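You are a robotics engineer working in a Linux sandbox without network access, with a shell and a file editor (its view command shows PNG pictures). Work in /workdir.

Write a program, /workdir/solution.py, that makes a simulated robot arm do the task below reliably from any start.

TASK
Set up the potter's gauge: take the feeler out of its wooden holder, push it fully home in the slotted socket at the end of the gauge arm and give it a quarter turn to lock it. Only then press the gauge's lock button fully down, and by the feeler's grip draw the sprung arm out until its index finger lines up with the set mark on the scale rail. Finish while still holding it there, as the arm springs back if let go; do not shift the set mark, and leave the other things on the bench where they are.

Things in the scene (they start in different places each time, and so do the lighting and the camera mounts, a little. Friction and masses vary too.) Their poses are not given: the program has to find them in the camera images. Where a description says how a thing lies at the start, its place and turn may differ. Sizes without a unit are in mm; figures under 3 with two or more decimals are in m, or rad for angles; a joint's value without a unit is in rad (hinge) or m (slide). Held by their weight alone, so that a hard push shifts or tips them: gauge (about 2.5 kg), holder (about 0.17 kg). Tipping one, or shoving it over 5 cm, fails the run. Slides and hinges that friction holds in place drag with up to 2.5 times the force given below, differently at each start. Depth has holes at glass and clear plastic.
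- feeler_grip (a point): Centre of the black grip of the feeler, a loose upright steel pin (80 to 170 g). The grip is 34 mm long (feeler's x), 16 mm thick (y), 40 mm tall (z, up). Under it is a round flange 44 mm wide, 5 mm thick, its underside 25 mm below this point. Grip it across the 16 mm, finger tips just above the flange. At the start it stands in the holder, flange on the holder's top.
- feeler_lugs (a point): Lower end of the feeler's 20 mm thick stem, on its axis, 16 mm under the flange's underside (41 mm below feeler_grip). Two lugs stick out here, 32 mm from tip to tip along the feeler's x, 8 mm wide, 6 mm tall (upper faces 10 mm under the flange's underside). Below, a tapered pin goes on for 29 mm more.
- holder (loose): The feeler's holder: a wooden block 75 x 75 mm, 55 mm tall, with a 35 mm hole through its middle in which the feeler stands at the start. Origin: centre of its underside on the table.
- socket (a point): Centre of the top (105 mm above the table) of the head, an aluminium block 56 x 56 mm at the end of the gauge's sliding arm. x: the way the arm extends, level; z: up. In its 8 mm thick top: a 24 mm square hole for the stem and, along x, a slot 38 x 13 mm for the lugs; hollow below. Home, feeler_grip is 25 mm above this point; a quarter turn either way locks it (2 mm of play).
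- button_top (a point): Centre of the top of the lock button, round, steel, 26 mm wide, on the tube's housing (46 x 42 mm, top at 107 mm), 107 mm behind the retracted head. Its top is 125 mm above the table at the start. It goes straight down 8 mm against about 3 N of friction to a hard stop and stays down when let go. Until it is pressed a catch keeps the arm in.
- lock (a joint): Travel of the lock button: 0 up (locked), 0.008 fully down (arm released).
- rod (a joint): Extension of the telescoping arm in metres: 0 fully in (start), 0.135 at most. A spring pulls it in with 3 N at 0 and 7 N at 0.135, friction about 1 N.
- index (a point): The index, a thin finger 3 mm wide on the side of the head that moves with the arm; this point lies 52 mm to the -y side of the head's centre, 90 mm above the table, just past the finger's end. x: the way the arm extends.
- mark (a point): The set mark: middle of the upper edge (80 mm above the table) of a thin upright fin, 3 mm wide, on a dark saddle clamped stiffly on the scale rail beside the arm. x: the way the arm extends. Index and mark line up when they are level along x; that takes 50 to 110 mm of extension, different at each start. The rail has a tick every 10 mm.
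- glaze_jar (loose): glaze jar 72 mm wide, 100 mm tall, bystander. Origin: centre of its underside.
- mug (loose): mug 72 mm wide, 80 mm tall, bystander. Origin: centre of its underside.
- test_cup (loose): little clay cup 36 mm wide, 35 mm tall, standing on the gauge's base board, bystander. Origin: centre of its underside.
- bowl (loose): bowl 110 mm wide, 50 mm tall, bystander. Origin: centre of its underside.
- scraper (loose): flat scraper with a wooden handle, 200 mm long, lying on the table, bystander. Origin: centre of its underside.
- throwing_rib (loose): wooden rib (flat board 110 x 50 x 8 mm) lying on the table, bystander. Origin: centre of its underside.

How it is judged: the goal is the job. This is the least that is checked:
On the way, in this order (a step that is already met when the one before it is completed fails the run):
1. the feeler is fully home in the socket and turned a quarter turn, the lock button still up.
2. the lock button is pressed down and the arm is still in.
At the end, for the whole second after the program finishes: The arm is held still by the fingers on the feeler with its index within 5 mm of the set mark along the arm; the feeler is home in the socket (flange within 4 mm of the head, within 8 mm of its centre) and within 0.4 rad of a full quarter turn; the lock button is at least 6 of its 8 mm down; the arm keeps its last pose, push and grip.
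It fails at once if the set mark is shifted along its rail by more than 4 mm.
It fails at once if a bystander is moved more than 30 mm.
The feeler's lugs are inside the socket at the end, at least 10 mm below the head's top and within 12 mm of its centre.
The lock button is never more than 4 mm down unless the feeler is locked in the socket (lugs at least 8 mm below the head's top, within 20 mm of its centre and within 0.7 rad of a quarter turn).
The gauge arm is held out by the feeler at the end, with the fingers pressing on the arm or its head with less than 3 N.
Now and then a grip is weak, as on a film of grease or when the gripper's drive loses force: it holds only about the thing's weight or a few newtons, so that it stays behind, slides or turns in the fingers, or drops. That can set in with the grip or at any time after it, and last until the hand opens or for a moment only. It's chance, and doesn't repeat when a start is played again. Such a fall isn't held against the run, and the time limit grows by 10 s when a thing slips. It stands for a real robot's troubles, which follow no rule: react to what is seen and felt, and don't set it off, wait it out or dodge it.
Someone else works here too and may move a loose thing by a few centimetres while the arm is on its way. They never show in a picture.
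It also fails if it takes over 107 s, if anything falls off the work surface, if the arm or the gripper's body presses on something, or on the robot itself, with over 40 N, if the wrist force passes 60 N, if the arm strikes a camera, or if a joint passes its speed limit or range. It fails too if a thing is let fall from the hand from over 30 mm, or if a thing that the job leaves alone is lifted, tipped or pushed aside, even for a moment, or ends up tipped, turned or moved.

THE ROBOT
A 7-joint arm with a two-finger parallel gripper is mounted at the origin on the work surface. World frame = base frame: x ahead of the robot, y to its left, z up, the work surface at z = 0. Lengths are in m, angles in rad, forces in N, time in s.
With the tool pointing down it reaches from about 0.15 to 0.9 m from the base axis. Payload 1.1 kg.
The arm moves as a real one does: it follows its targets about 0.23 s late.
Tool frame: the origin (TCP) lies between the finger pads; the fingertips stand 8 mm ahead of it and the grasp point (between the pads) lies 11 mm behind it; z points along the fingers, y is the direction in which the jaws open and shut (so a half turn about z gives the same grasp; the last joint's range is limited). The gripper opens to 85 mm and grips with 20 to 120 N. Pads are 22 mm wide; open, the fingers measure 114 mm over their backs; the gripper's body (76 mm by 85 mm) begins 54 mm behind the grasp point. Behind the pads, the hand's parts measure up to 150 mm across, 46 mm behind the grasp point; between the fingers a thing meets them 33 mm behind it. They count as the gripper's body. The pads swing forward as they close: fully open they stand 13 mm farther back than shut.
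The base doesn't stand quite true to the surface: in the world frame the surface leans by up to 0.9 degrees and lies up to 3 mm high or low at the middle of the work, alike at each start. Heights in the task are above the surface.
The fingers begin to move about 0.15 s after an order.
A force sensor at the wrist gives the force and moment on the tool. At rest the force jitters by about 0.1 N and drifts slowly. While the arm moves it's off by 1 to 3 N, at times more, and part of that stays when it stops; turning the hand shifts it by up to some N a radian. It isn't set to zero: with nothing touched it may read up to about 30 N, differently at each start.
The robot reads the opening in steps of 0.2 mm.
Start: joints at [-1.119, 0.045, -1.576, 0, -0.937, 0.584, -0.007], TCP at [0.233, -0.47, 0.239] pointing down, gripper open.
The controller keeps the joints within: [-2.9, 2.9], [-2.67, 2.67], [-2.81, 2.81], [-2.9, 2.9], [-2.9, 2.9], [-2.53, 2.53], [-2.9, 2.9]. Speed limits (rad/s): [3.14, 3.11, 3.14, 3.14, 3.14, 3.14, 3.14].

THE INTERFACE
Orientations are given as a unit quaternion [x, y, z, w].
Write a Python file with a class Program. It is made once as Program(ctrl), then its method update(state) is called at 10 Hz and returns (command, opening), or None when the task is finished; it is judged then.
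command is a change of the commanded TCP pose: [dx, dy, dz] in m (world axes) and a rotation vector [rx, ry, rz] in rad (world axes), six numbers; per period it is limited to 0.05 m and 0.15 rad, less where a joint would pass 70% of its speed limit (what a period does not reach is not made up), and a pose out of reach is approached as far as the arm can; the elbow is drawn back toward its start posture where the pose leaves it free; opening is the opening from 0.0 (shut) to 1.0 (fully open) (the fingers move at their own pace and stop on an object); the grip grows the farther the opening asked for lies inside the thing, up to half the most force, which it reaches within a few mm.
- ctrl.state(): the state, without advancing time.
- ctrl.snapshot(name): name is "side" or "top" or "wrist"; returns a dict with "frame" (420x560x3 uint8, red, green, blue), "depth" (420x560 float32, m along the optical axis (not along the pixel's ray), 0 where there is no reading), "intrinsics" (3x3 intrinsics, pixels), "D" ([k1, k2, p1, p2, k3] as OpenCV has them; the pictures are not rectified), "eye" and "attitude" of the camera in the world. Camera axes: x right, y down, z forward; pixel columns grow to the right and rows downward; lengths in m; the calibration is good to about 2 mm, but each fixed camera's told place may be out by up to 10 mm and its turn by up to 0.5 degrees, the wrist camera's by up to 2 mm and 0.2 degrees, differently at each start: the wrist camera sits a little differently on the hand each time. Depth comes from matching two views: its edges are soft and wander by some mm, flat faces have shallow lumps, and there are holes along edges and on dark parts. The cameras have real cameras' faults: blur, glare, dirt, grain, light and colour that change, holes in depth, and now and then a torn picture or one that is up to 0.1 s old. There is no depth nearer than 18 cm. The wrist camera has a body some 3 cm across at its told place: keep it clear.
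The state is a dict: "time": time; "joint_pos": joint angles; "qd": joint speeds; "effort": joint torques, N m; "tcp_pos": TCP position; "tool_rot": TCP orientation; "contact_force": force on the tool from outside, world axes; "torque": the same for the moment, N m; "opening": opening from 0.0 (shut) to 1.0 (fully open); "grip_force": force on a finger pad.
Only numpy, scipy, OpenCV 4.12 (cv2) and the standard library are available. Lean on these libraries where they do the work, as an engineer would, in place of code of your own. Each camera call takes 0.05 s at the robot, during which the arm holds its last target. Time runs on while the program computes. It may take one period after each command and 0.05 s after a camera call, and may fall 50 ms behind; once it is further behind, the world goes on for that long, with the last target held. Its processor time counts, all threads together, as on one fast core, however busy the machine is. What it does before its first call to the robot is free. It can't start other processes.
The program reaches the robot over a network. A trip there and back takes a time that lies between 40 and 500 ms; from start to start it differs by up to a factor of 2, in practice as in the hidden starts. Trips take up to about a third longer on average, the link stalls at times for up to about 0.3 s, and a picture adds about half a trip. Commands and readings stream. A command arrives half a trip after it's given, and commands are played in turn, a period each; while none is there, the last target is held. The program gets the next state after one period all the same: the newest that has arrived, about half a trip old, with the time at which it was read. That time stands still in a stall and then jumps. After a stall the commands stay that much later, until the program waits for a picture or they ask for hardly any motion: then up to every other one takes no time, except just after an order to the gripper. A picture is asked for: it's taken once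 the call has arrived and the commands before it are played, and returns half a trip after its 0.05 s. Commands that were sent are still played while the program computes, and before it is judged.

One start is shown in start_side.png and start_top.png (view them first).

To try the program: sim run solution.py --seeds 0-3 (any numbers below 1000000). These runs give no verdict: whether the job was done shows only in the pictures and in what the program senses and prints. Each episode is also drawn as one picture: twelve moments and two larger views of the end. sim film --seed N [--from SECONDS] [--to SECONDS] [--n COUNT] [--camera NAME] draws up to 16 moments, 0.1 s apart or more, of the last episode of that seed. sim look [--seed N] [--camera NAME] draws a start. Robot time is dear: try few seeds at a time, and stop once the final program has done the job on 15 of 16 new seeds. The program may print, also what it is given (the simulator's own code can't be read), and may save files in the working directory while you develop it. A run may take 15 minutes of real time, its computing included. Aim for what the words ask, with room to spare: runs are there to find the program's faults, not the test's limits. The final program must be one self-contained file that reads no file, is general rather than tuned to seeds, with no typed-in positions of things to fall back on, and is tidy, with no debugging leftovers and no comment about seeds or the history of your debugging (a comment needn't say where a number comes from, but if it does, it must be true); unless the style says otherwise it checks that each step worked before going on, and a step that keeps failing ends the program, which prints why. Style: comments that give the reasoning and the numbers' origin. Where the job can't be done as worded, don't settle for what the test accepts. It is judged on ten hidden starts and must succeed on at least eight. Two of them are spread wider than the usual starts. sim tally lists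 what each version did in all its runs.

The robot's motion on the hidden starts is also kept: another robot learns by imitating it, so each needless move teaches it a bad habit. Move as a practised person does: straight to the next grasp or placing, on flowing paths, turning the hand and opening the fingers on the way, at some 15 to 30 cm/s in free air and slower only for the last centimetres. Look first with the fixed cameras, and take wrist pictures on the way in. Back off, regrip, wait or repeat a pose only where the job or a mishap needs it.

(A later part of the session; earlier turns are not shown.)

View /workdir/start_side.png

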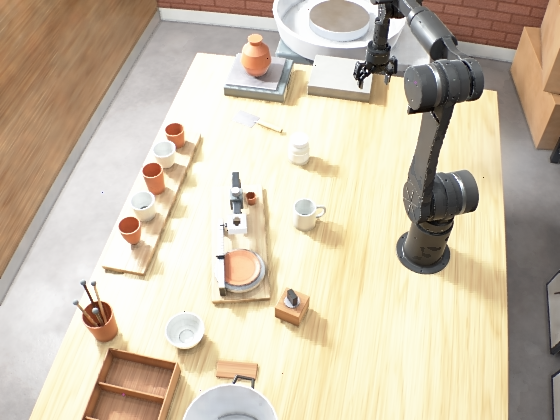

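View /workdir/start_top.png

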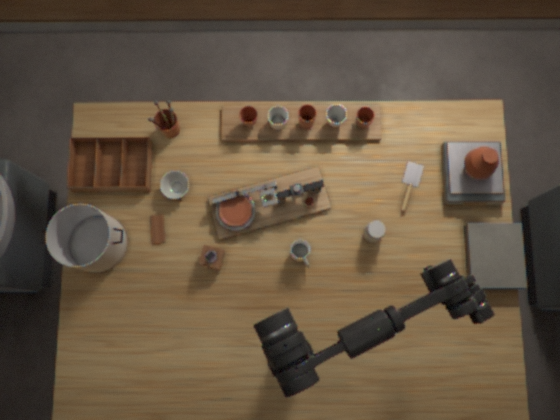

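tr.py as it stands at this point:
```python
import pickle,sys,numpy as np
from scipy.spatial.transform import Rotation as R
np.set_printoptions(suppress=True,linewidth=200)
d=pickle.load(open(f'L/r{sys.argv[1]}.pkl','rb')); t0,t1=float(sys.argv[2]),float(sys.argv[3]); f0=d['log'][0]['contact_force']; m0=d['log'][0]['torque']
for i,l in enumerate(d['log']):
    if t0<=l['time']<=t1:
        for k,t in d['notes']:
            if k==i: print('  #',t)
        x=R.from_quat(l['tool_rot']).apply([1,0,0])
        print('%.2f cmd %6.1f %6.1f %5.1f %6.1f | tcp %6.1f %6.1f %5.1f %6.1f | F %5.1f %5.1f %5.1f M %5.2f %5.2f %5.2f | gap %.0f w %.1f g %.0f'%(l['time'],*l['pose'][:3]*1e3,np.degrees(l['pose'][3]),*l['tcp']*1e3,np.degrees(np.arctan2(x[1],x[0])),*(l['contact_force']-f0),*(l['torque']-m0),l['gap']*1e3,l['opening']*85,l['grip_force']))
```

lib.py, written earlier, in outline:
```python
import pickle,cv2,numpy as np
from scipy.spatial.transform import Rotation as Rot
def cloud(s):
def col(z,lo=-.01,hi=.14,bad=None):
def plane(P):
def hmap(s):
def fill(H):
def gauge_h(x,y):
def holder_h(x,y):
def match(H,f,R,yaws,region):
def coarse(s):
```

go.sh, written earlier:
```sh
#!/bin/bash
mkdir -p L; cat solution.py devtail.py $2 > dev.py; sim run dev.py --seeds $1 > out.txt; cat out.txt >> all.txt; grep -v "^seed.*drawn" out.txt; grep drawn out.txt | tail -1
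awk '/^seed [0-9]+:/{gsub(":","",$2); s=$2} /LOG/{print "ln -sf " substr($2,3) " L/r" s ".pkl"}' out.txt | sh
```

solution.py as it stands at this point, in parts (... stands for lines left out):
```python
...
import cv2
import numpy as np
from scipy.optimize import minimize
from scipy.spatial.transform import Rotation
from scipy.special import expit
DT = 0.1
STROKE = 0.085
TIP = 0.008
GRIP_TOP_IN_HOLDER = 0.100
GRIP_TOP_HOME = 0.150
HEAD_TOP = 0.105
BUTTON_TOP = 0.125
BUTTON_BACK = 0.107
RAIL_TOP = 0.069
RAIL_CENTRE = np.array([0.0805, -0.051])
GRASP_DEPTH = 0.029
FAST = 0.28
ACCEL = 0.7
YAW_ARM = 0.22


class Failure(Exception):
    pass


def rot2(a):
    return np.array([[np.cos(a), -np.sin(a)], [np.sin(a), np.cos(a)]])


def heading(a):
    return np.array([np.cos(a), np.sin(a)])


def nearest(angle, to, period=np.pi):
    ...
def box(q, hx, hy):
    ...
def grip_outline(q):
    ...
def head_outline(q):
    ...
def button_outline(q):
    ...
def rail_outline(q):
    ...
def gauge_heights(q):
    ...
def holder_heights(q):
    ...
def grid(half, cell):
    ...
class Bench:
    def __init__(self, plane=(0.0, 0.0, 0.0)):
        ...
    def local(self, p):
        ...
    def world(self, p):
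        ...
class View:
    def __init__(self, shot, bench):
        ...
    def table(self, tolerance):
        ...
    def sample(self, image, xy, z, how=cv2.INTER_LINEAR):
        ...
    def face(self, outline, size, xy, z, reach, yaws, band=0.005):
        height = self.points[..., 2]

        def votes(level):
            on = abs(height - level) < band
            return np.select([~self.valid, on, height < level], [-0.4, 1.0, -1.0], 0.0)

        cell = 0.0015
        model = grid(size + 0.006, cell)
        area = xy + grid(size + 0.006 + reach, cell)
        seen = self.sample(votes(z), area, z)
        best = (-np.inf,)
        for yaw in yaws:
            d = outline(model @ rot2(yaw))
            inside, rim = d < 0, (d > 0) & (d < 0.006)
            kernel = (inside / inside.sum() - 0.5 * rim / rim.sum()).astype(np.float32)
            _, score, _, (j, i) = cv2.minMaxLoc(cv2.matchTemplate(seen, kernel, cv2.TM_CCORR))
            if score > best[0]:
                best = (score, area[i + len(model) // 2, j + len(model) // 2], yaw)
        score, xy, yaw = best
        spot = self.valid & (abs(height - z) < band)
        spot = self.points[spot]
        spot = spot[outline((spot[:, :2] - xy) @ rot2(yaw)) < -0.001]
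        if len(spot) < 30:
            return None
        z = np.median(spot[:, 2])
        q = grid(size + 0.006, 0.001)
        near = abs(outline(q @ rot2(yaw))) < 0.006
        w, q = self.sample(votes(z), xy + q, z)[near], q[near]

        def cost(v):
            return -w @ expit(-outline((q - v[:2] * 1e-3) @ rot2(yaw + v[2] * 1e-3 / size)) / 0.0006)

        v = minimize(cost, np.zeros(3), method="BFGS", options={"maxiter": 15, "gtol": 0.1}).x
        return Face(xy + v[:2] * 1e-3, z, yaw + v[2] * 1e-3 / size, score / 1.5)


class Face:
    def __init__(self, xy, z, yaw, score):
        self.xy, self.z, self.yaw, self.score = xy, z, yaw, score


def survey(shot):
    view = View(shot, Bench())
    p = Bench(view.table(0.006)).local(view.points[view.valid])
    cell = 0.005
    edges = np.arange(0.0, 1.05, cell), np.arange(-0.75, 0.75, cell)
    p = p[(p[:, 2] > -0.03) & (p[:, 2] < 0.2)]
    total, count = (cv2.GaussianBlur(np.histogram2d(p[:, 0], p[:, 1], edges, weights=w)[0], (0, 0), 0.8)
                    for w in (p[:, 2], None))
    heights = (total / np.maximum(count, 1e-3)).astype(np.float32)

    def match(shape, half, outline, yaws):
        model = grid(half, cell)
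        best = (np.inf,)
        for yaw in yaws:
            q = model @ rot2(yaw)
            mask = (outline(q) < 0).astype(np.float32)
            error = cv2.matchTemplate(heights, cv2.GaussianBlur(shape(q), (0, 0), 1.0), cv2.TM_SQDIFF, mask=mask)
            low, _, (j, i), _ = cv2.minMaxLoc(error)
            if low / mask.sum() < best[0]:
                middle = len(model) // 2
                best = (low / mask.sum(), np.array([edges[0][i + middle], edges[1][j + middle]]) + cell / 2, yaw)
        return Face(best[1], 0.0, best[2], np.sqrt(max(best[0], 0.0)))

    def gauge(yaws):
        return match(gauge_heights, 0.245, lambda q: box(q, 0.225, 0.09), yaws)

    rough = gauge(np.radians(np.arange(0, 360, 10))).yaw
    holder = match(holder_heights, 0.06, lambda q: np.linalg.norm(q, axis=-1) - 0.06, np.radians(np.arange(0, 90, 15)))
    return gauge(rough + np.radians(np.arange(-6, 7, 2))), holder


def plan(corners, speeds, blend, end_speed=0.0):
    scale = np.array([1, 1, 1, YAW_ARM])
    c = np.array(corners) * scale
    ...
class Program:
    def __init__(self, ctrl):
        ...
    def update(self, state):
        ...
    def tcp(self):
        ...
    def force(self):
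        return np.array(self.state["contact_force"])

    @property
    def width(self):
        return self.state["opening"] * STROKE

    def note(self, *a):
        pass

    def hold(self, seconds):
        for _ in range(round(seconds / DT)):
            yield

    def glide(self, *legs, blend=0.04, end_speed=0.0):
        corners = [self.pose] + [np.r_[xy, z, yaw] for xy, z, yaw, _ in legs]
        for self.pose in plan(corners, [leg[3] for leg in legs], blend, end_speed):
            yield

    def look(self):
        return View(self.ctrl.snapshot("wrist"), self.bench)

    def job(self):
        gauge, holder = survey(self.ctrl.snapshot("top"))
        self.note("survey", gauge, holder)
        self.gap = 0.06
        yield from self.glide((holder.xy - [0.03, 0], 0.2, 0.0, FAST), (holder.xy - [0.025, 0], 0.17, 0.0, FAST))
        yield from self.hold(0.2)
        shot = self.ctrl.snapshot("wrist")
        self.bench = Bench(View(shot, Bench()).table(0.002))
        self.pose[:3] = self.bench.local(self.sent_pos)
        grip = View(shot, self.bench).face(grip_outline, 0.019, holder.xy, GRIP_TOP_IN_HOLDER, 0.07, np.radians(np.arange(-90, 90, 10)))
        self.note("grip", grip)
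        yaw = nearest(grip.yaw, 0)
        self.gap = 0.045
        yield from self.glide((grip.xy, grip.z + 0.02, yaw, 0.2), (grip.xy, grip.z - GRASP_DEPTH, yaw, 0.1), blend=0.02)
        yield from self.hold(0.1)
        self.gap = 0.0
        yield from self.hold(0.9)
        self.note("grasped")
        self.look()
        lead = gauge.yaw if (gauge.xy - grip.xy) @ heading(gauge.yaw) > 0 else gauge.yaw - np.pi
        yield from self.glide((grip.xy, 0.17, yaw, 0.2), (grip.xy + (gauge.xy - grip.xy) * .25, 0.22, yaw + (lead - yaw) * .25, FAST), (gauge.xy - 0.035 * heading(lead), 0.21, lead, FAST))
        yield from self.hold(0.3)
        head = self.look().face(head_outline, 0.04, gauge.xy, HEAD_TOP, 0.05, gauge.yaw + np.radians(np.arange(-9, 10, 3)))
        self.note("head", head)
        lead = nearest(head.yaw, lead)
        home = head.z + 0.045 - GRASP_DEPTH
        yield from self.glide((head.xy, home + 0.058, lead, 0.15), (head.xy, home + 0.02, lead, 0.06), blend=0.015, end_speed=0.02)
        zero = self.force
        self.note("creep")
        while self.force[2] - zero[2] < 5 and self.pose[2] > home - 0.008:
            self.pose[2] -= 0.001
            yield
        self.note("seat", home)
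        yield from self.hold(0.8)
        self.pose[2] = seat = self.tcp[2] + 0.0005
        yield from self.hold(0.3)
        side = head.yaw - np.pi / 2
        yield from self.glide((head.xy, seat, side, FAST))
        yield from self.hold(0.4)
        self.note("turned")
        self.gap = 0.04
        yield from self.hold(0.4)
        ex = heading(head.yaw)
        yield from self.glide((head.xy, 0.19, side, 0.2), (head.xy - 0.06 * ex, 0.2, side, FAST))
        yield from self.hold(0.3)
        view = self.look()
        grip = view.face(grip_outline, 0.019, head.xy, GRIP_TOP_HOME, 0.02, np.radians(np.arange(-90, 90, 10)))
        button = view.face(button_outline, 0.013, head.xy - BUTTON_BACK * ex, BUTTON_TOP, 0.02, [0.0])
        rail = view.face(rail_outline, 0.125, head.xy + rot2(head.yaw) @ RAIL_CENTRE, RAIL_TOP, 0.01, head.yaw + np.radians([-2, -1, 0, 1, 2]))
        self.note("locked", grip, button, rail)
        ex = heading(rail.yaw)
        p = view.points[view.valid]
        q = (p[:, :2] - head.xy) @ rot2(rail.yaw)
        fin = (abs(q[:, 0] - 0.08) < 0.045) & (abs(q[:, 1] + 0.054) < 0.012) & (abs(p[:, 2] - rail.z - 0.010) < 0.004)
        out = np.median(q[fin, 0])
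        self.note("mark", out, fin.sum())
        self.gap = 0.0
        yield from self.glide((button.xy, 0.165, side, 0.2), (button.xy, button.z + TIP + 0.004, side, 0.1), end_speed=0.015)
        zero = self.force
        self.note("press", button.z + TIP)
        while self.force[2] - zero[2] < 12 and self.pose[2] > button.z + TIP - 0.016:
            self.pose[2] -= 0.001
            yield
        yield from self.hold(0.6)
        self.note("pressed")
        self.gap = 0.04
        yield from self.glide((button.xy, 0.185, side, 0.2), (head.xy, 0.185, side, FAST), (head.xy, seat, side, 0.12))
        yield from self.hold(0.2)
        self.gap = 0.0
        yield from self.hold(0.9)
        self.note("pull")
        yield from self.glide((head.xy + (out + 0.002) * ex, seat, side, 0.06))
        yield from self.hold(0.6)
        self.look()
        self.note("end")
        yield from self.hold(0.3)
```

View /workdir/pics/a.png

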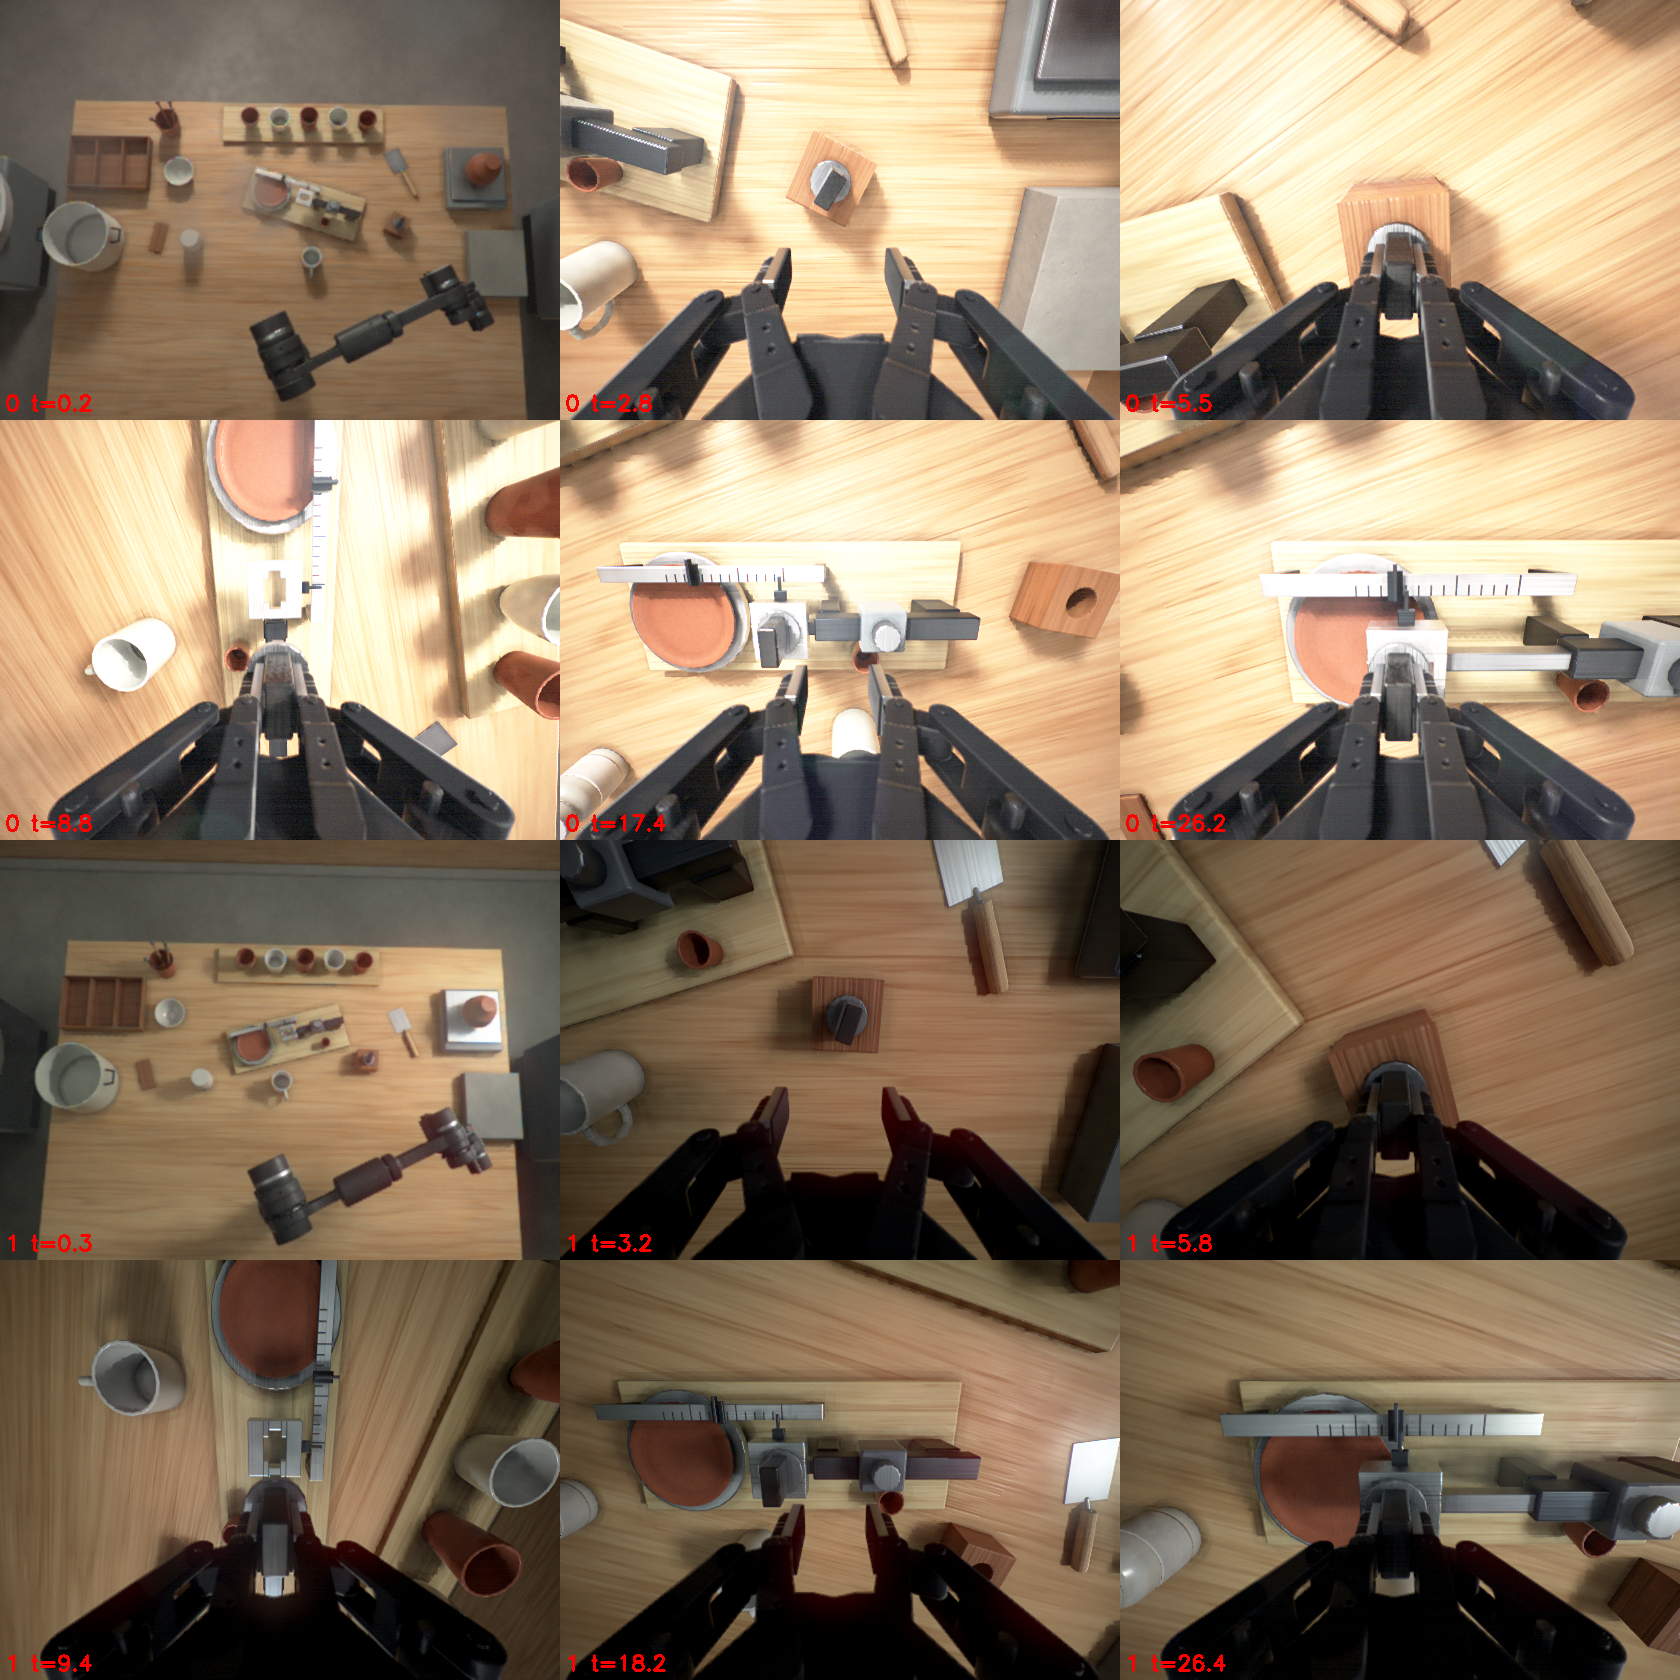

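```bash
cd /workdir; python3 tr.py 1 23.5 40 | cut -c1-150| awk 'NR%2'; cat > v8.py <<'E'
from lib import *
rows=[]
for s in (0,1):
    d=pickle.load(open(f'L/r{s}.pkl','rb')); p=d['pics'][-1]
    a=p['frame'][130:300,200:360,::-1]; z=col(cloud(p)[...,2],bad=p['depth']==0)[130:300,200:360]; b=d['pics'][3]['frame'][130:300,200:360,::-1]
    rows.append(cv2.resize(np.hstack([a,z,b]),None,fx=4,fy=4,interpolation=cv2.INTER_CUBIC))
cv2.imwrite('pics/a.png',np.vstack(rows))
E
python3 v8.py
```

View /workdir/pics/a.png

View /workdir/pics/film_25_1.png

```text
23.57 cmd  604.2   -9.9 119.3   14.8 | tcp  604.5  -10.5 121.4   14.8 | F  -0.0   0.7   0.0 M -0.12  0.11 -0.27 | gap 0 w 40.0 g 0
23.77 cmd  604.2   -9.9 119.3   14.8 | tcp  604.8  -10.3 120.8   14.8 | F   1.9   0.7   1.2 M -0.13 -0.04 -0.27 | gap 0 w 15.3 g 59
23.97 cmd  604.2   -9.9 119.3   14.8 | tcp  604.8  -10.3 120.8   14.8 | F  -0.4   0.6   6.0 M -0.25  0.26 -0.25 | gap 0 w 15.3 g 60
24.07 cmd  603.4   -6.7 119.3   14.8 | tcp  604.8  -10.3 120.8   14.8 | F  -0.4   0.5   5.9 M -0.22  0.25 -0.25 | gap 0 w 15.3 g 60
24.27 cmd  600.4    4.8 119.3   14.8 | tcp  604.9  -10.3 120.8   14.8 | F  -0.6   0.4   5.9 M -0.24  0.25 -0.27 | gap 0 w 15.3 g 60
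24.47 cmd  597.4   16.3 119.3   14.8 | tcp  604.9  -10.1 120.8   14.8 | F   0.1  -0.9   5.7 M -0.46  0.17 -0.27 | gap 0 w 15.3 g 60
24.67 cmd  594.4   27.8 119.3   14.8 | tcp  604.7   -5.2 120.6   14.7 | F  -6.6  -5.7  21.0 M -1.35  1.38 -0.26 | gap 0 w 15.3 g 62
24.87 cmd  591.4   39.2 119.3   14.8 | tcp  602.0    4.6 120.6   14.7 | F  -5.0  -5.7  19.5 M -1.33  0.98 -0.28 | gap 0 w 15.3 g 62
25.07 cmd  588.4   50.7 119.3   14.8 | tcp  599.0   15.8 120.6   14.7 | F  -4.9  -6.6  20.1 M -1.43  1.01 -0.28 | gap 0 w 15.3 g 62
25.27 cmd  586.0   59.7 119.3   14.8 | tcp  595.8   27.2 120.6   14.7 | F  -5.0  -6.8  20.2 M -1.48  1.04 -0.26 | gap 0 w 15.3 g 62
25.47 cmd  586.0   59.7 119.3   14.8 | tcp  592.7   38.6 120.6   14.7 | F  -5.6  -7.6  20.3 M -1.55  1.05 -0.29 | gap 0 w 15.3 g 62
25.67 cmd  586.0   59.7 119.3   14.8 | tcp  589.7   49.7 120.5   14.7 | F  -5.3  -7.5  20.0 M -1.60  1.06 -0.28 | gap 0 w 15.3 g 62
25.87 cmd  586.0   59.7 119.3   14.8 | tcp  587.9   56.1 120.5   14.7 | F  -5.5  -6.8  20.2 M -1.55  1.07 -0.33 | gap 0 w 15.3 g 62
25.97 cmd  586.0   59.7 119.3   14.8 | tcp  587.6   57.1 120.5   14.7 | F  -5.6  -6.9  20.4 M -1.53  1.05 -0.29 | gap 0 w 15.3 g 62
26.61 cmd  586.0   59.7 119.3   14.8 | tcp  587.4   57.8 120.5   14.7 | F  -5.6  -7.1  20.2 M -1.54  1.05 -0.27 | gap 0 w 15.3 g 62
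```

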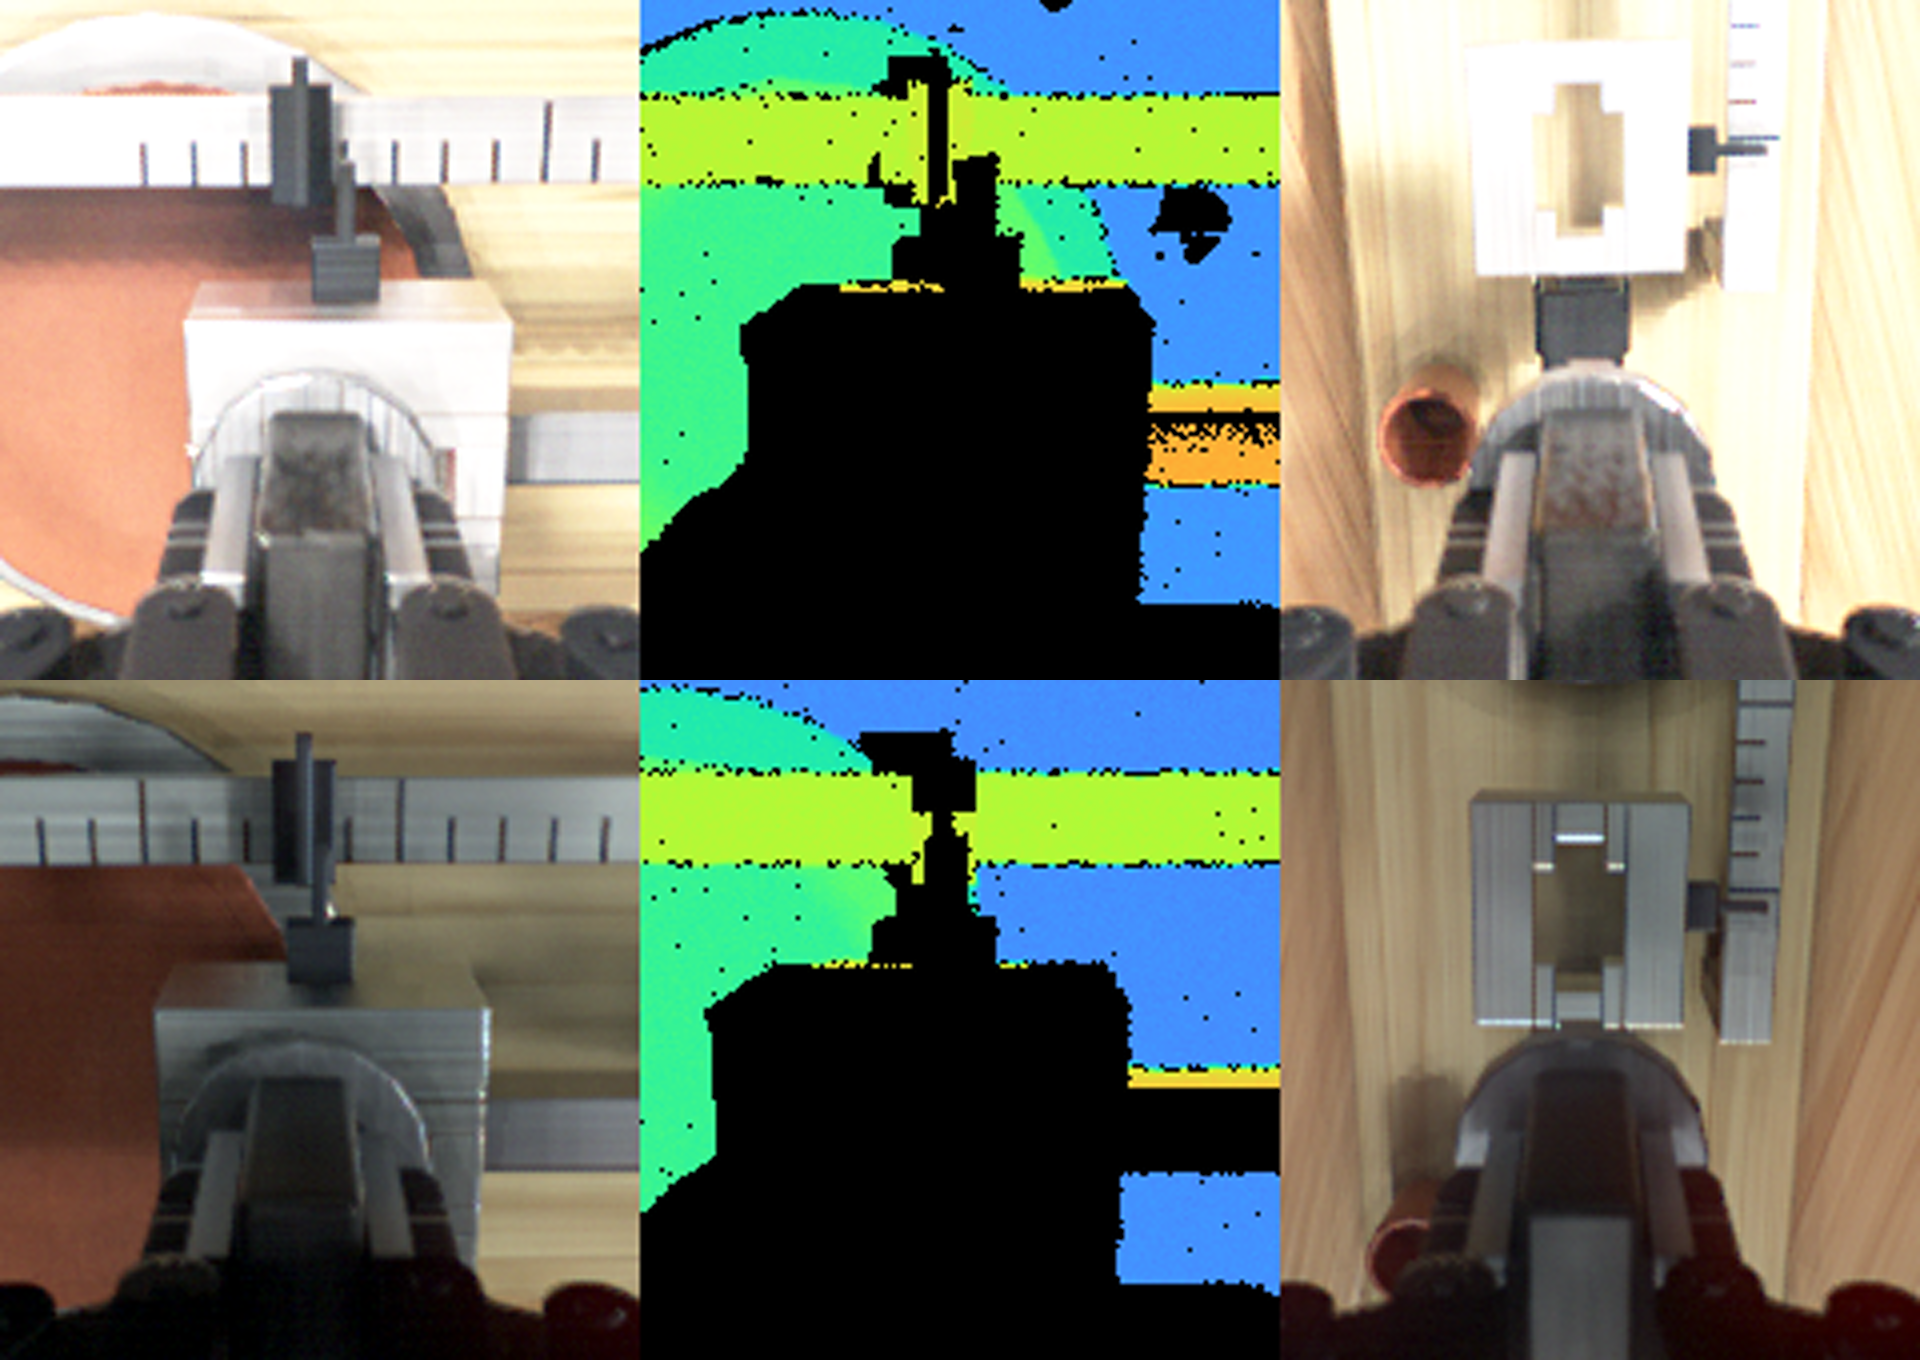

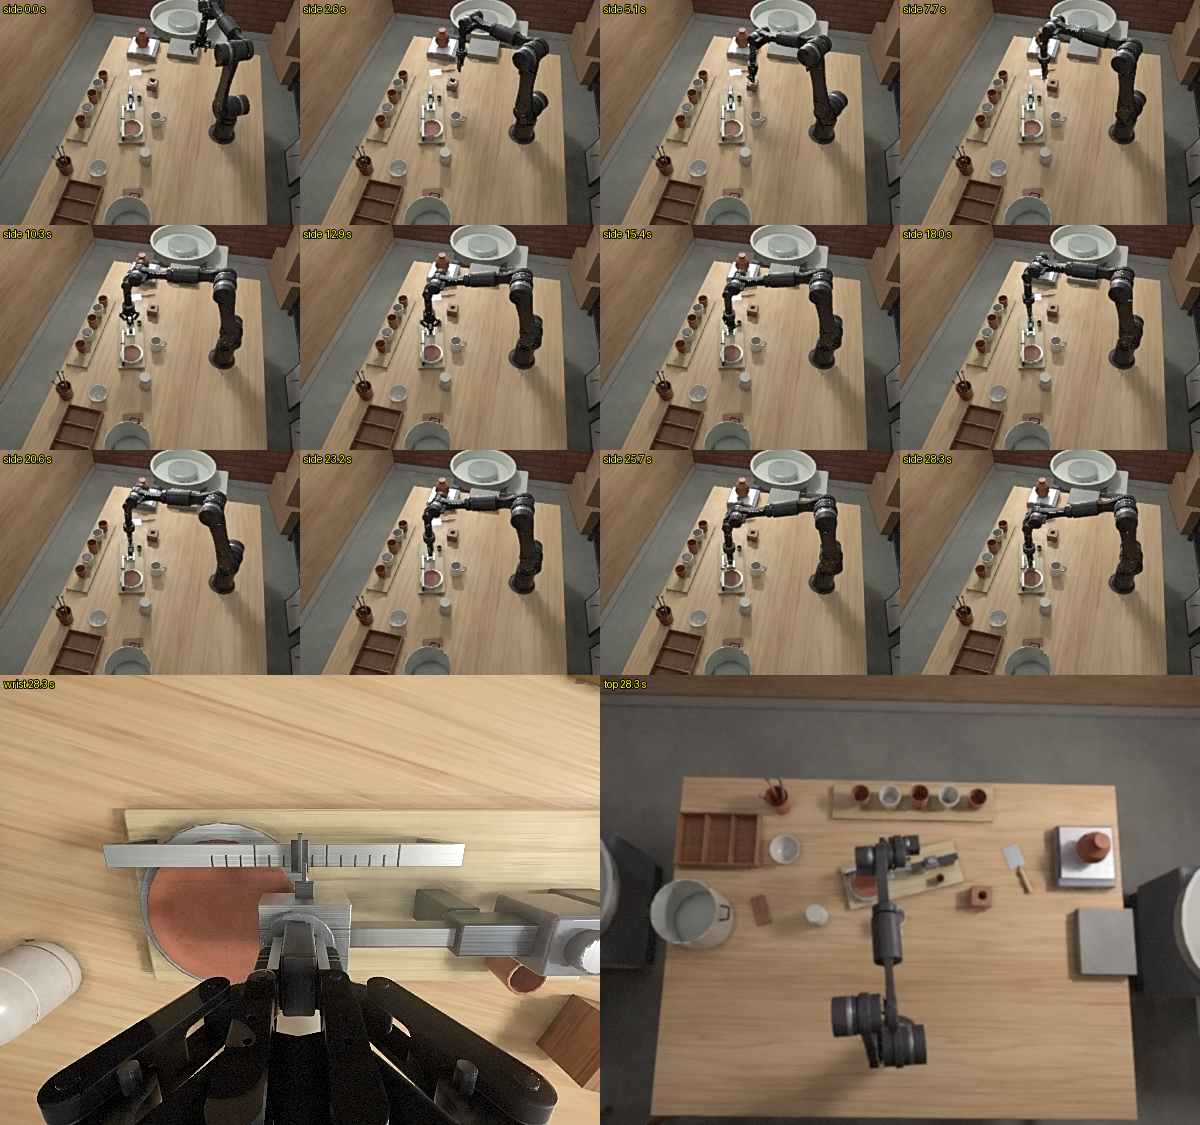

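```bash
cd /workdir; python3 - <<'E'
s=open('solution.py').read()
head=s[:s.index('    def hold(self, seconds):')]
head=head.replace('''class Failure(Exception):
    pass
''','''class Failure(Exception):
    pass


class Mishap(Exception):
    pass
''').replace("YAW_ARM = 0.22\n","""YAW_ARM = 0.22
GOOD_FIT = 0.5
CRUISE = 0.225
OPEN = 0.042
TRIES = 4
FLOAT = 0.0007
STEM_LAG = 0.0044
ALL_YAWS = np.radians(np.arange(-90, 90, 10))
""")
head=head.replace('''        return Face(xy + v[:2] * 1e-3, z, yaw + v[2] * 1e-3 / size, score / 1.5)
''','''        return Face(xy + v[:2] * 1e-3, z, yaw + v[2] * 1e-3 / size, score / 1.5)

    def grip(self, xy, z, reach):
        return self.face(grip_outline, 0.019, xy, z, reach, ALL_YAWS)

    def mark(self, head, rail):
        p = self.points[self.valid]
        q = (p[:, :2] - head.xy) @ rot2(head.yaw)
        above = p[:, 2] - rail.z
        fin = (abs(q[:, 0] - 0.08) < 0.045) & (abs(q[:, 1] + 0.054) < 0.012) & (abs(above - 0.010) < 0.004)
        x = q[fin, 0]
        guess, reach = 0.08, 0.04
        if len(x) >= 25 and np.median(abs(x - np.median(x))) < 0.004:
            guess, reach = np.median(x), 0.004
        dark = self.dark_block(head, SADDLE, guess, reach)
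        self.dbg = (guess, len(x), dark)
        return guess if dark is None and reach < 0.01 else dark

    def dark_block(self, head, block, guess, reach):
        y0, y1, z = block
        step = 0.00025
        x = guess + np.arange(-reach - 0.008, reach + 0.008, step)
        q = np.stack(np.meshgrid(x, np.linspace(y0, y1, 9)), -1)
        red = self.sample(self.shot["frame"][..., 0], head.xy + q @ rot2(head.yaw).T, z + head.z - HEAD_TOP)
        profile = np.log(red.mean(0) + 10)
        d = abs(np.arange(-0.008, 0.008 + step / 2, step))
        outside, inside = d > 0.0062, (d > 0.003) & (d < 0.0058)
        contrast = np.correlate(profile, outside / outside.sum() - inside / inside.sum(), "valid")
        best = contrast.argmax()
        self.con = contrast[best]
        if contrast[best] < 0.12 or best in (0, len(contrast) - 1):
            return None
        return x[best + len(d) // 2]

    def flange_drop(self, pose):
        drops = np.arange(0.0, 0.06, 0.0005)
        q = np.stack(np.meshgrid([0.022], np.linspace(-0.003, 0.003, 5)), -1)
        xy = pose[:2] + q @ rot2(pose[3]).T
        beyond = self.valid & (self.points[..., 2] < pose[2] - 0.07)
        clear = np.array([self.sample(beyond, xy, pose[2] - d).mean() > 0.3 for d in drops])
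        return drops[np.argmin(clear)] if clear[0] else None
''').replace("ALL_YAWS =","SADDLE = (-0.058, -0.051, 0.075)\nBRACKET = (-0.037, -0.030, 0.094)\nALL_YAWS =")
head=head.replace('''        return drops[np.argmin(clear)] if clear[0] else None
''','''        return drops[np.flatnonzero(clear)[-1]] if clear.any() else None
''').replace("np.arange(0.0, 0.06, 0.0005)","np.arange(-0.01, 0.06, 0.0005)")
head=head.replace('''    def note(self, *a):''','''    @property
    def yaw(self):
        x = (self.bench.rot.inv() * Rotation.from_quat(self.state["tool_rot"])).apply([1, 0, 0])
        return np.arctan2(x[1], x[0])

    def note(self, *a):''')
body='''    def hold(self, seconds):
        for _ in range(round(seconds / DT)):
            yield

    def wait(self, done, seconds):
        for _ in range(round(seconds / DT)):
            if done():
                break
            yield

    def glide(self, *legs, blend=0.04, end_speed=0.0, watch=None):
        corners = [self.pose] + [np.r_[xy, z, yaw] for xy, z, yaw, _ in legs]
        self.give = np.zeros(4)
        for pose in plan(corners, [leg[3] for leg in legs], blend, end_speed):
            if watch:
                watch()
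            self.pose = pose + self.give
            yield

    def look(self, settle):
        yield from self.hold(settle)
        shot = self.ctrl.snapshot("wrist")
        self.state = self.ctrl.state()
        if not self.levelled:
            self.bench, self.levelled = Bench(View(shot, Bench()).table(0.002)), True
            self.pose[:3] = self.bench.local(self.sent_pos)
        return View(shot, self.bench)

    def pushed(self):
        return self.force - self.zero

    def comply(self, force):
        size = np.linalg.norm(force)
        return force / max(size, 1e-6) * np.clip(size - 2.5, 0, 8) * 4e-5

    def still_held(self):
        if self.width < 0.010:
            raise Mishap("the feeler slipped out of the fingers")

    def press(self, expected, limit, force, speed):
        lead = 0.009
        while self.pushed()[2] < force:
            if self.pose[2] <= limit and self.tcp[2] < limit + 0.002:
                return False
            step = speed * DT if self.pose[2] > expected else 0.0004
            room = self.pose[2] - max(self.tcp[2] - lead, limit)
            self.pose[2] -= np.clip(room, 0, step)
            if self.gap == 0 and self.width > 0.010:
                self.pose[:2] += self.comply(self.pushed()[:2])
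            yield
        return True

    def job(self):
        self.levelled = False
        self.head, holder = survey(self.ctrl.snapshot("top"))
        self.note("survey", self.head, holder)
        self.gap = 0.06
        grip = yield from self.approach(holder.xy)
        button, out = yield from self.fit_feeler(grip)
        yield from self.set_gauge(button, out)

    def approach(self, xy):
        yield from self.glide((xy - [0.035, 0], 0.17, 0.0, FAST))
        for attempt in range(TRIES):
            view = yield from self.look(0.2)
            grip = view.grip(xy, GRIP_TOP_IN_HOLDER, 0.08)
            self.note("grip", grip)
            if grip and grip.score > GOOD_FIT:
                return grip
            yield from self.glide((xy - [0.07, 0], 0.22, 0.0, FAST))
        raise Failure("no feeler in the holder")

    def close(self):
        for _ in range(TRIES):
            self.gap = 0.0
            yield from self.wait(lambda: self.state["grip_force"] > 40 or self.width < 0.005, 1.6)
            self.note("closed", self.width, self.state["grip_force"])
            if abs(self.width - 0.016) > 0.004:
                raise Mishap("the fingers did not close on the grip")
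            if self.state["grip_force"] > 40:
                return
            self.gap = OPEN
            yield from self.wait(lambda: self.width > OPEN - 0.01, 1.5)
        raise Failure("the gripper has no force")

    def take(self, grip):
        yaw = nearest(grip.yaw, self.pose[3])
        self.gap = OPEN
        yield from self.glide((grip.xy, grip.z + 0.022, yaw, 0.2), (grip.xy, grip.z - GRASP_DEPTH, yaw, 0.12), blend=0.025)
        yield from self.close()
        self.held = np.r_[(grip.xy - self.tcp[:2]) @ rot2(yaw) * [1, 0], self.tcp[2] - grip.z + 0.045]
        self.note("held", self.held)

    def carry(self):
        xy, z, yaw = self.pose[:2].copy(), self.pose[2], self.pose[3]
        way = self.head.xy - xy
        lead = self.head.yaw if way @ heading(self.head.yaw) > 0 else self.head.yaw - np.pi
        yield from self.glide((xy, CRUISE, yaw, 0.2), (self.head.xy - 0.035 * heading(lead), CRUISE - 0.01, lead, FAST),
                              blend=0.07, watch=self.still_held)

    def insert(self):
        for attempt in range(TRIES):
            view = yield from self.look(0.3)
            self.still_held()
            head = view.face(head_outline, 0.04, self.head.xy, HEAD_TOP, 0.05, self.head.yaw + np.radians(np.arange(-9, 10, 3)))
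            self.note("head", head)
            if head and head.score > GOOD_FIT:
                break
            yield from self.glide((self.head.xy - 0.06 * heading(self.pose[3]), CRUISE, self.pose[3], FAST))
        else:
            raise Failure("cannot find the socket")
        self.head = head
        drop = view.flange_drop(np.r_[self.tcp, self.yaw])
        self.note("drop", drop, self.held[2])
        sag = drop - self.held[2] if drop is not None and drop - self.held[2] > 0.007 else 0.0
        doubt = 0.005 if sag else 0.0
        yaw = nearest(head.yaw, self.pose[3])
        home = head.z + self.held[2] + sag
        centre = head.xy - rot2(yaw) @ self.held[:2]
        self.zero = self.force
        yield from self.glide((centre, home + 0.056 + doubt, yaw, 0.15), (centre, home + 0.018 + doubt, yaw, 0.07),
                              blend=0.015, end_speed=0.02, watch=self.still_held)
        for offset in ([0, 1], [0, -1], [1, 0], [-1, 0], None):
            touched = yield from self.press(home + doubt - 0.0005, home - 0.008 - doubt, 4.5, 0.018)
            self.note("seat", touched, self.tcp[2] - home, self.pushed(), (self.tcp[:2] - centre))
            self.still_held()
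            if not touched:
                raise Mishap("the flange did not meet the head")
            if self.tcp[2] < home + 0.004 + doubt:
                return
            if offset is None:
                raise Mishap("the feeler does not go into the socket")
            yield from self.glide((self.pose[:2], self.tcp[2] + 0.006, yaw, 0.05),
                                  (centre + rot2(yaw) @ offset * 0.003, self.tcp[2] + 0.005, yaw, 0.05), blend=0.002)
            yield from self.wait(lambda: self.pushed()[2] < 3, 1.0)

    def turn(self):
        side = self.head.yaw - np.pi / 2
        self.pose[2] = self.tcp[2] + FLOAT
        axis = self.pose[:2] + rot2(self.pose[3]) @ self.held[:2]
        twist = self.state["torque"][2]

        def free():
            if abs(self.state["torque"][2] - twist) > 1.2:
                raise Mishap("the feeler does not turn")

        yield from self.glide((axis - rot2(side) @ self.held[:2], self.pose[2], side, FAST), watch=free)
        yield from self.hold(0.1)

    def inspect(self):
        head, side = self.head, self.head.yaw - np.pi / 2
        self.gap = OPEN
        yield from self.hold(0.2)
        self.left = self.pose.copy()
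        yield from self.glide((self.pose[:2], 0.195, self.pose[3], 0.2), (head.xy - 0.06 * heading(head.yaw), 0.2, side, FAST))
        for attempt in range(TRIES):
            view = yield from self.look(0.2)
            grip = view.grip(head.xy, head.z + 0.045, 0.02)
            button = view.face(button_outline, 0.013, head.xy - BUTTON_BACK * heading(head.yaw), BUTTON_TOP, 0.02, [0.0])
            rail = view.face(rail_outline, 0.125, head.xy + rot2(head.yaw) @ RAIL_CENTRE, RAIL_TOP, 0.01,
                             head.yaw + np.radians([-2, -1, 0, 1, 2]))
            self.note("inspect", grip, button, rail)
            if all(f and f.score > GOOD_FIT for f in (button, rail)):
                head.yaw = rail.yaw
                out = view.mark(head, rail)
                self.note("mark", out, view.dbg, view.con, "grip", (grip.xy - head.xy) @ rot2(head.yaw), "button", (button.xy - head.xy) @ rot2(head.yaw), "rail", (rail.xy - head.xy) @ rot2(head.yaw))
                if out is not None:
                    return grip, button, out
        raise Failure("cannot make out the button, the rail and the set mark")

    def fit_feeler(self, grip):
        for attempt in range(TRIES):
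            try:
                yield from self.take(grip)
                yield from self.carry()
                yield from self.insert()
                yield from self.turn()
                grip, button, out = yield from self.inspect()
                return button, out
            except Mishap as what:
                self.note("MISHAP", what)
                self.gap = 0.06
                yield from self.hold(0.3)
                yield from self.glide((self.pose[:2], 0.25, self.pose[3], 0.2))
                yield from self.look(0.3)
                self.ctrl.snapshot("side")
                raise Failure(what)

    def push_button(self, button):
        side = self.pose[3]
        top = button.z + TIP
        self.gap = 0.0
        self.zero = self.force
        yield from self.glide((button.xy, top + 0.03, side, 0.2), (button.xy, top + 0.002, side, 0.1), end_speed=0.03)
        stopped = yield from self.press(top - 0.0095, top - 0.016, 11.5, 0.025)
        self.note("button", stopped, top - self.tcp[2], self.pushed())
        if not stopped or top - self.tcp[2] < 0.005:
            raise Failure("the button did not go down")

    def set_gauge(self, button, out):
        head = self.head
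        side = head.yaw - np.pi / 2
        ex, ey = heading(head.yaw), heading(head.yaw + np.pi / 2)
        yield from self.push_button(button)

        def open_on_the_way():
            if self.pose[2] > 0.15:
                self.gap = OPEN

        xy = self.left[:2]
        z = head.z + 0.045 - GRASP_DEPTH
        yield from self.glide((button.xy, 0.185, side, 0.2), (xy, 0.185, side, FAST), (xy, z, side, 0.13), watch=open_on_the_way)
        self.zero = self.force
        yield from self.close()
        z = self.pose[2] = self.tcp[2] + FLOAT

        def follow():
            f = self.pushed()
            self.give[:2] += ey * self.comply(np.array([f[:2] @ ey]))
            self.give[2] += self.comply(f[2:])[0] / 2

        goal = head.xy + (out + STEM_LAG + 0.002) * ex
        goal += ey * ((xy - goal) @ ey)
        yield from self.glide((goal - 0.01 * ex, z, side, 0.09), (goal, z, side, 0.04), blend=0.01, watch=follow)
        for attempt in range(TRIES):
            view = yield from self.look(0.4)
            hand = (self.tcp[:2] - head.xy) @ ex
            index = view.dark_block(head, BRACKET, hand - STEM_LAG, 0.007)
            c = view.con
            mark = view.dark_block(head, SADDLE, out, 0.008)
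            self.note("final hand", hand, "index", index, c, "mark", mark, view.con, self.pushed(), self.state["grip_force"], self.give)
            if abs(mark - index) < 0.0015:
                return
            yield from self.glide((self.pose[:2] + (mark - index) * ex, self.pose[2], side, 0.03))
'''
open('solution.py','w').write(head+body)
E
./go.sh 2-7
```

```text
seed 2: ran (20.75 s, 0.28 s of it while the program computed)
  peaks (forces smoothed over 0.04 s; joint_speed as a share of its limit): {'wrist_N': 8.37, 'joint_speed': 0.23}
  printed:
    0.0 survey [607.5 22.5 z0.0 yaw76.0 s0.010] [537.5 382.5 z0.0 yaw75.0 s0.008]
    4.9 grip [526.3 373.7 z100.1 yaw-30.8 s0.831]
    6.9 closed 0.0153 58.6222
    6.9 held [-0.0005 -0.      0.0185]
    10.2 head [595.8 20.8 z105.5 yaw75.1 s0.821]
    10.2 drop 0.0595 0.0185
    17.1 seat False -0.0113 [0.0571 0.1716 0.0235] [ 0.0001 -0.0004]
    17.1 MISHAP the flange did not meet the head
    Gave up: the flange did not meet the head
    LOG L/14109507_11526.pkl
seed 3: ran (18.17 s, 0.31 s of it while the program computed)
  peaks (forces smoothed over 0.04 s; joint_speed as a share of its limit): {'wrist_N': 9.66, 'joint_speed': 0.24}
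  printed:
    0.0 survey [662.5 -62.5 z0.0 yaw94.0 s0.011] [522.5 -317.5 z0.0 yaw15.0 s0.008]
    2.9 grip [525.8 -300.0 z100.1 yaw2.0 s0.803]
    4.5 closed 0.0151 61.1251
    4.5 held [-0.0005  0.      0.0185]
    7.8 head [663.5 -50.8 z104.1 yaw92.3 s0.803]
    7.8 drop 0.0595 0.0185
    14.7 seat False -0.0113 [ 0.0198  0.1407 -0.0244] [ 0.0001 -0.0003]
    14.7 MISHAP the flange did not meet the head
    Gave up: the flange did not meet the head
    LOG L/16980818_11531.pkl
seed 4: ran (20.64 s, 0.26 s of it while the program computed)
  peaks (forces smoothed over 0.04 s; joint_speed as a share of its limit): {'wrist_N': 7.62, 'joint_speed': 0.23}
  printed:
    0.0 survey [622.5 -37.5 z0.0 yaw76.0 s0.012] [522.5 412.5 z0.0 yaw75.0 s0.008]
    4.9 grip [527.6 407.3 z100.1 yaw-6.3 s0.787]
    6.7 closed 0.0153 59.4478
    6.7 held [-0.0004 -0.      0.0183]
    10.4 head [627.5 -37.1 z106.9 yaw75.2 s0.810]
    10.4 drop 0.0595 0.0183
    17.1 seat False -0.0111 [-0.1588 -0.0651  0.2886] [ 0.0001 -0.0005]
    17.1 MISHAP the flange did not meet the head
    Gave up: the flange did not meet the head
    LOG L/15741856_11530.pkl
seed 5: ran (21.14 s, 0.3 s of it while the program computed)
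  peaks (forces smoothed over 0.04 s; joint_speed as a share of its limit): {'wrist_N': 11.3, 'joint_speed': 0.25}
  printed:
    0.0 survey [572.5 -17.5 z0.0 yaw82.0 s0.011] [467.5 352.5 z0.0 yaw0.0 s0.009]
    4.8 grip [464.3 347.9 z99.8 yaw-36.1 s0.725]
    6.9 closed 0.0153 60.5910
    6.9 held [-0.0005 -0.      0.0184]
    10.3 head [565.0 -15.8 z105.9 yaw81.9 s0.820]
    10.3 drop 0.0595 0.0184
    17.4 seat False -0.0112 [-0.0644  0.1839  0.3795] [ 0.0001 -0.0004]
    17.4 MISHAP the flange did not meet the head
    Gave up: the flange did not meet the head
    LOG L/14590132_11533.pkl
seed 6: ran (18.22 s, 0.3 s of it while the program computed)
  peaks (forces smoothed over 0.04 s; joint_speed as a share of its limit): {'wrist_N': 15.52, 'joint_speed': 0.26}
  printed:
    0.0 survey [602.5 -147.5 z0.0 yaw86.0 s0.011] [367.5 -237.5 z0.0 yaw0.0 s0.009]
    2.8 grip [367.1 -230.9 z100.3 yaw1.1 s0.813]
    4.5 closed 0.0151 61.2060
    4.5 held [-0.0005  0.      0.0183]
    7.6 head [599.1 -141.2 z104.8 yaw84.7 s0.809]
    7.6 drop 0.0595 0.0183
    14.6 seat False -0.0111 [-0.2182  0.0313  0.3339] [ 0.0002 -0.0003]
    14.6 MISHAP the flange did not meet the head
    Gave up: the flange did not meet the head
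    LOG L/13568296_12118.pkl
seed 7: ran (20.95 s, 0.3 s of it while the program computed)
  peaks (forces smoothed over 0.04 s; joint_speed as a share of its limit): {'wrist_N': 8.21, 'joint_speed': 0.26}
  printed:
    0.0 survey [627.5 127.5 z0.0 yaw82.0 s0.012] [477.5 422.5 z0.0 yaw0.0 s0.010]
    4.7 grip [477.4 423.2 z100.1 yaw32.9 s0.807]
    6.8 closed 0.0153 60.0695
    6.8 held [-0.0004  0.      0.0184]
    10.6 head [620.5 128.4 z106.1 yaw80.0 s0.826]
    10.6 drop 0.0595 0.0184
    17.5 seat False -0.0111 [ 0.0136 -0.1613 -0.4743] [ 0.0002 -0.0005]
    17.5 MISHAP the flange did not meet the head
    Gave up: the flange did not meet the head
    LOG L/12365953_12282.pkl
6 run
seed 7 drawn, picture: /workdir/pics/film_31_7.png
```

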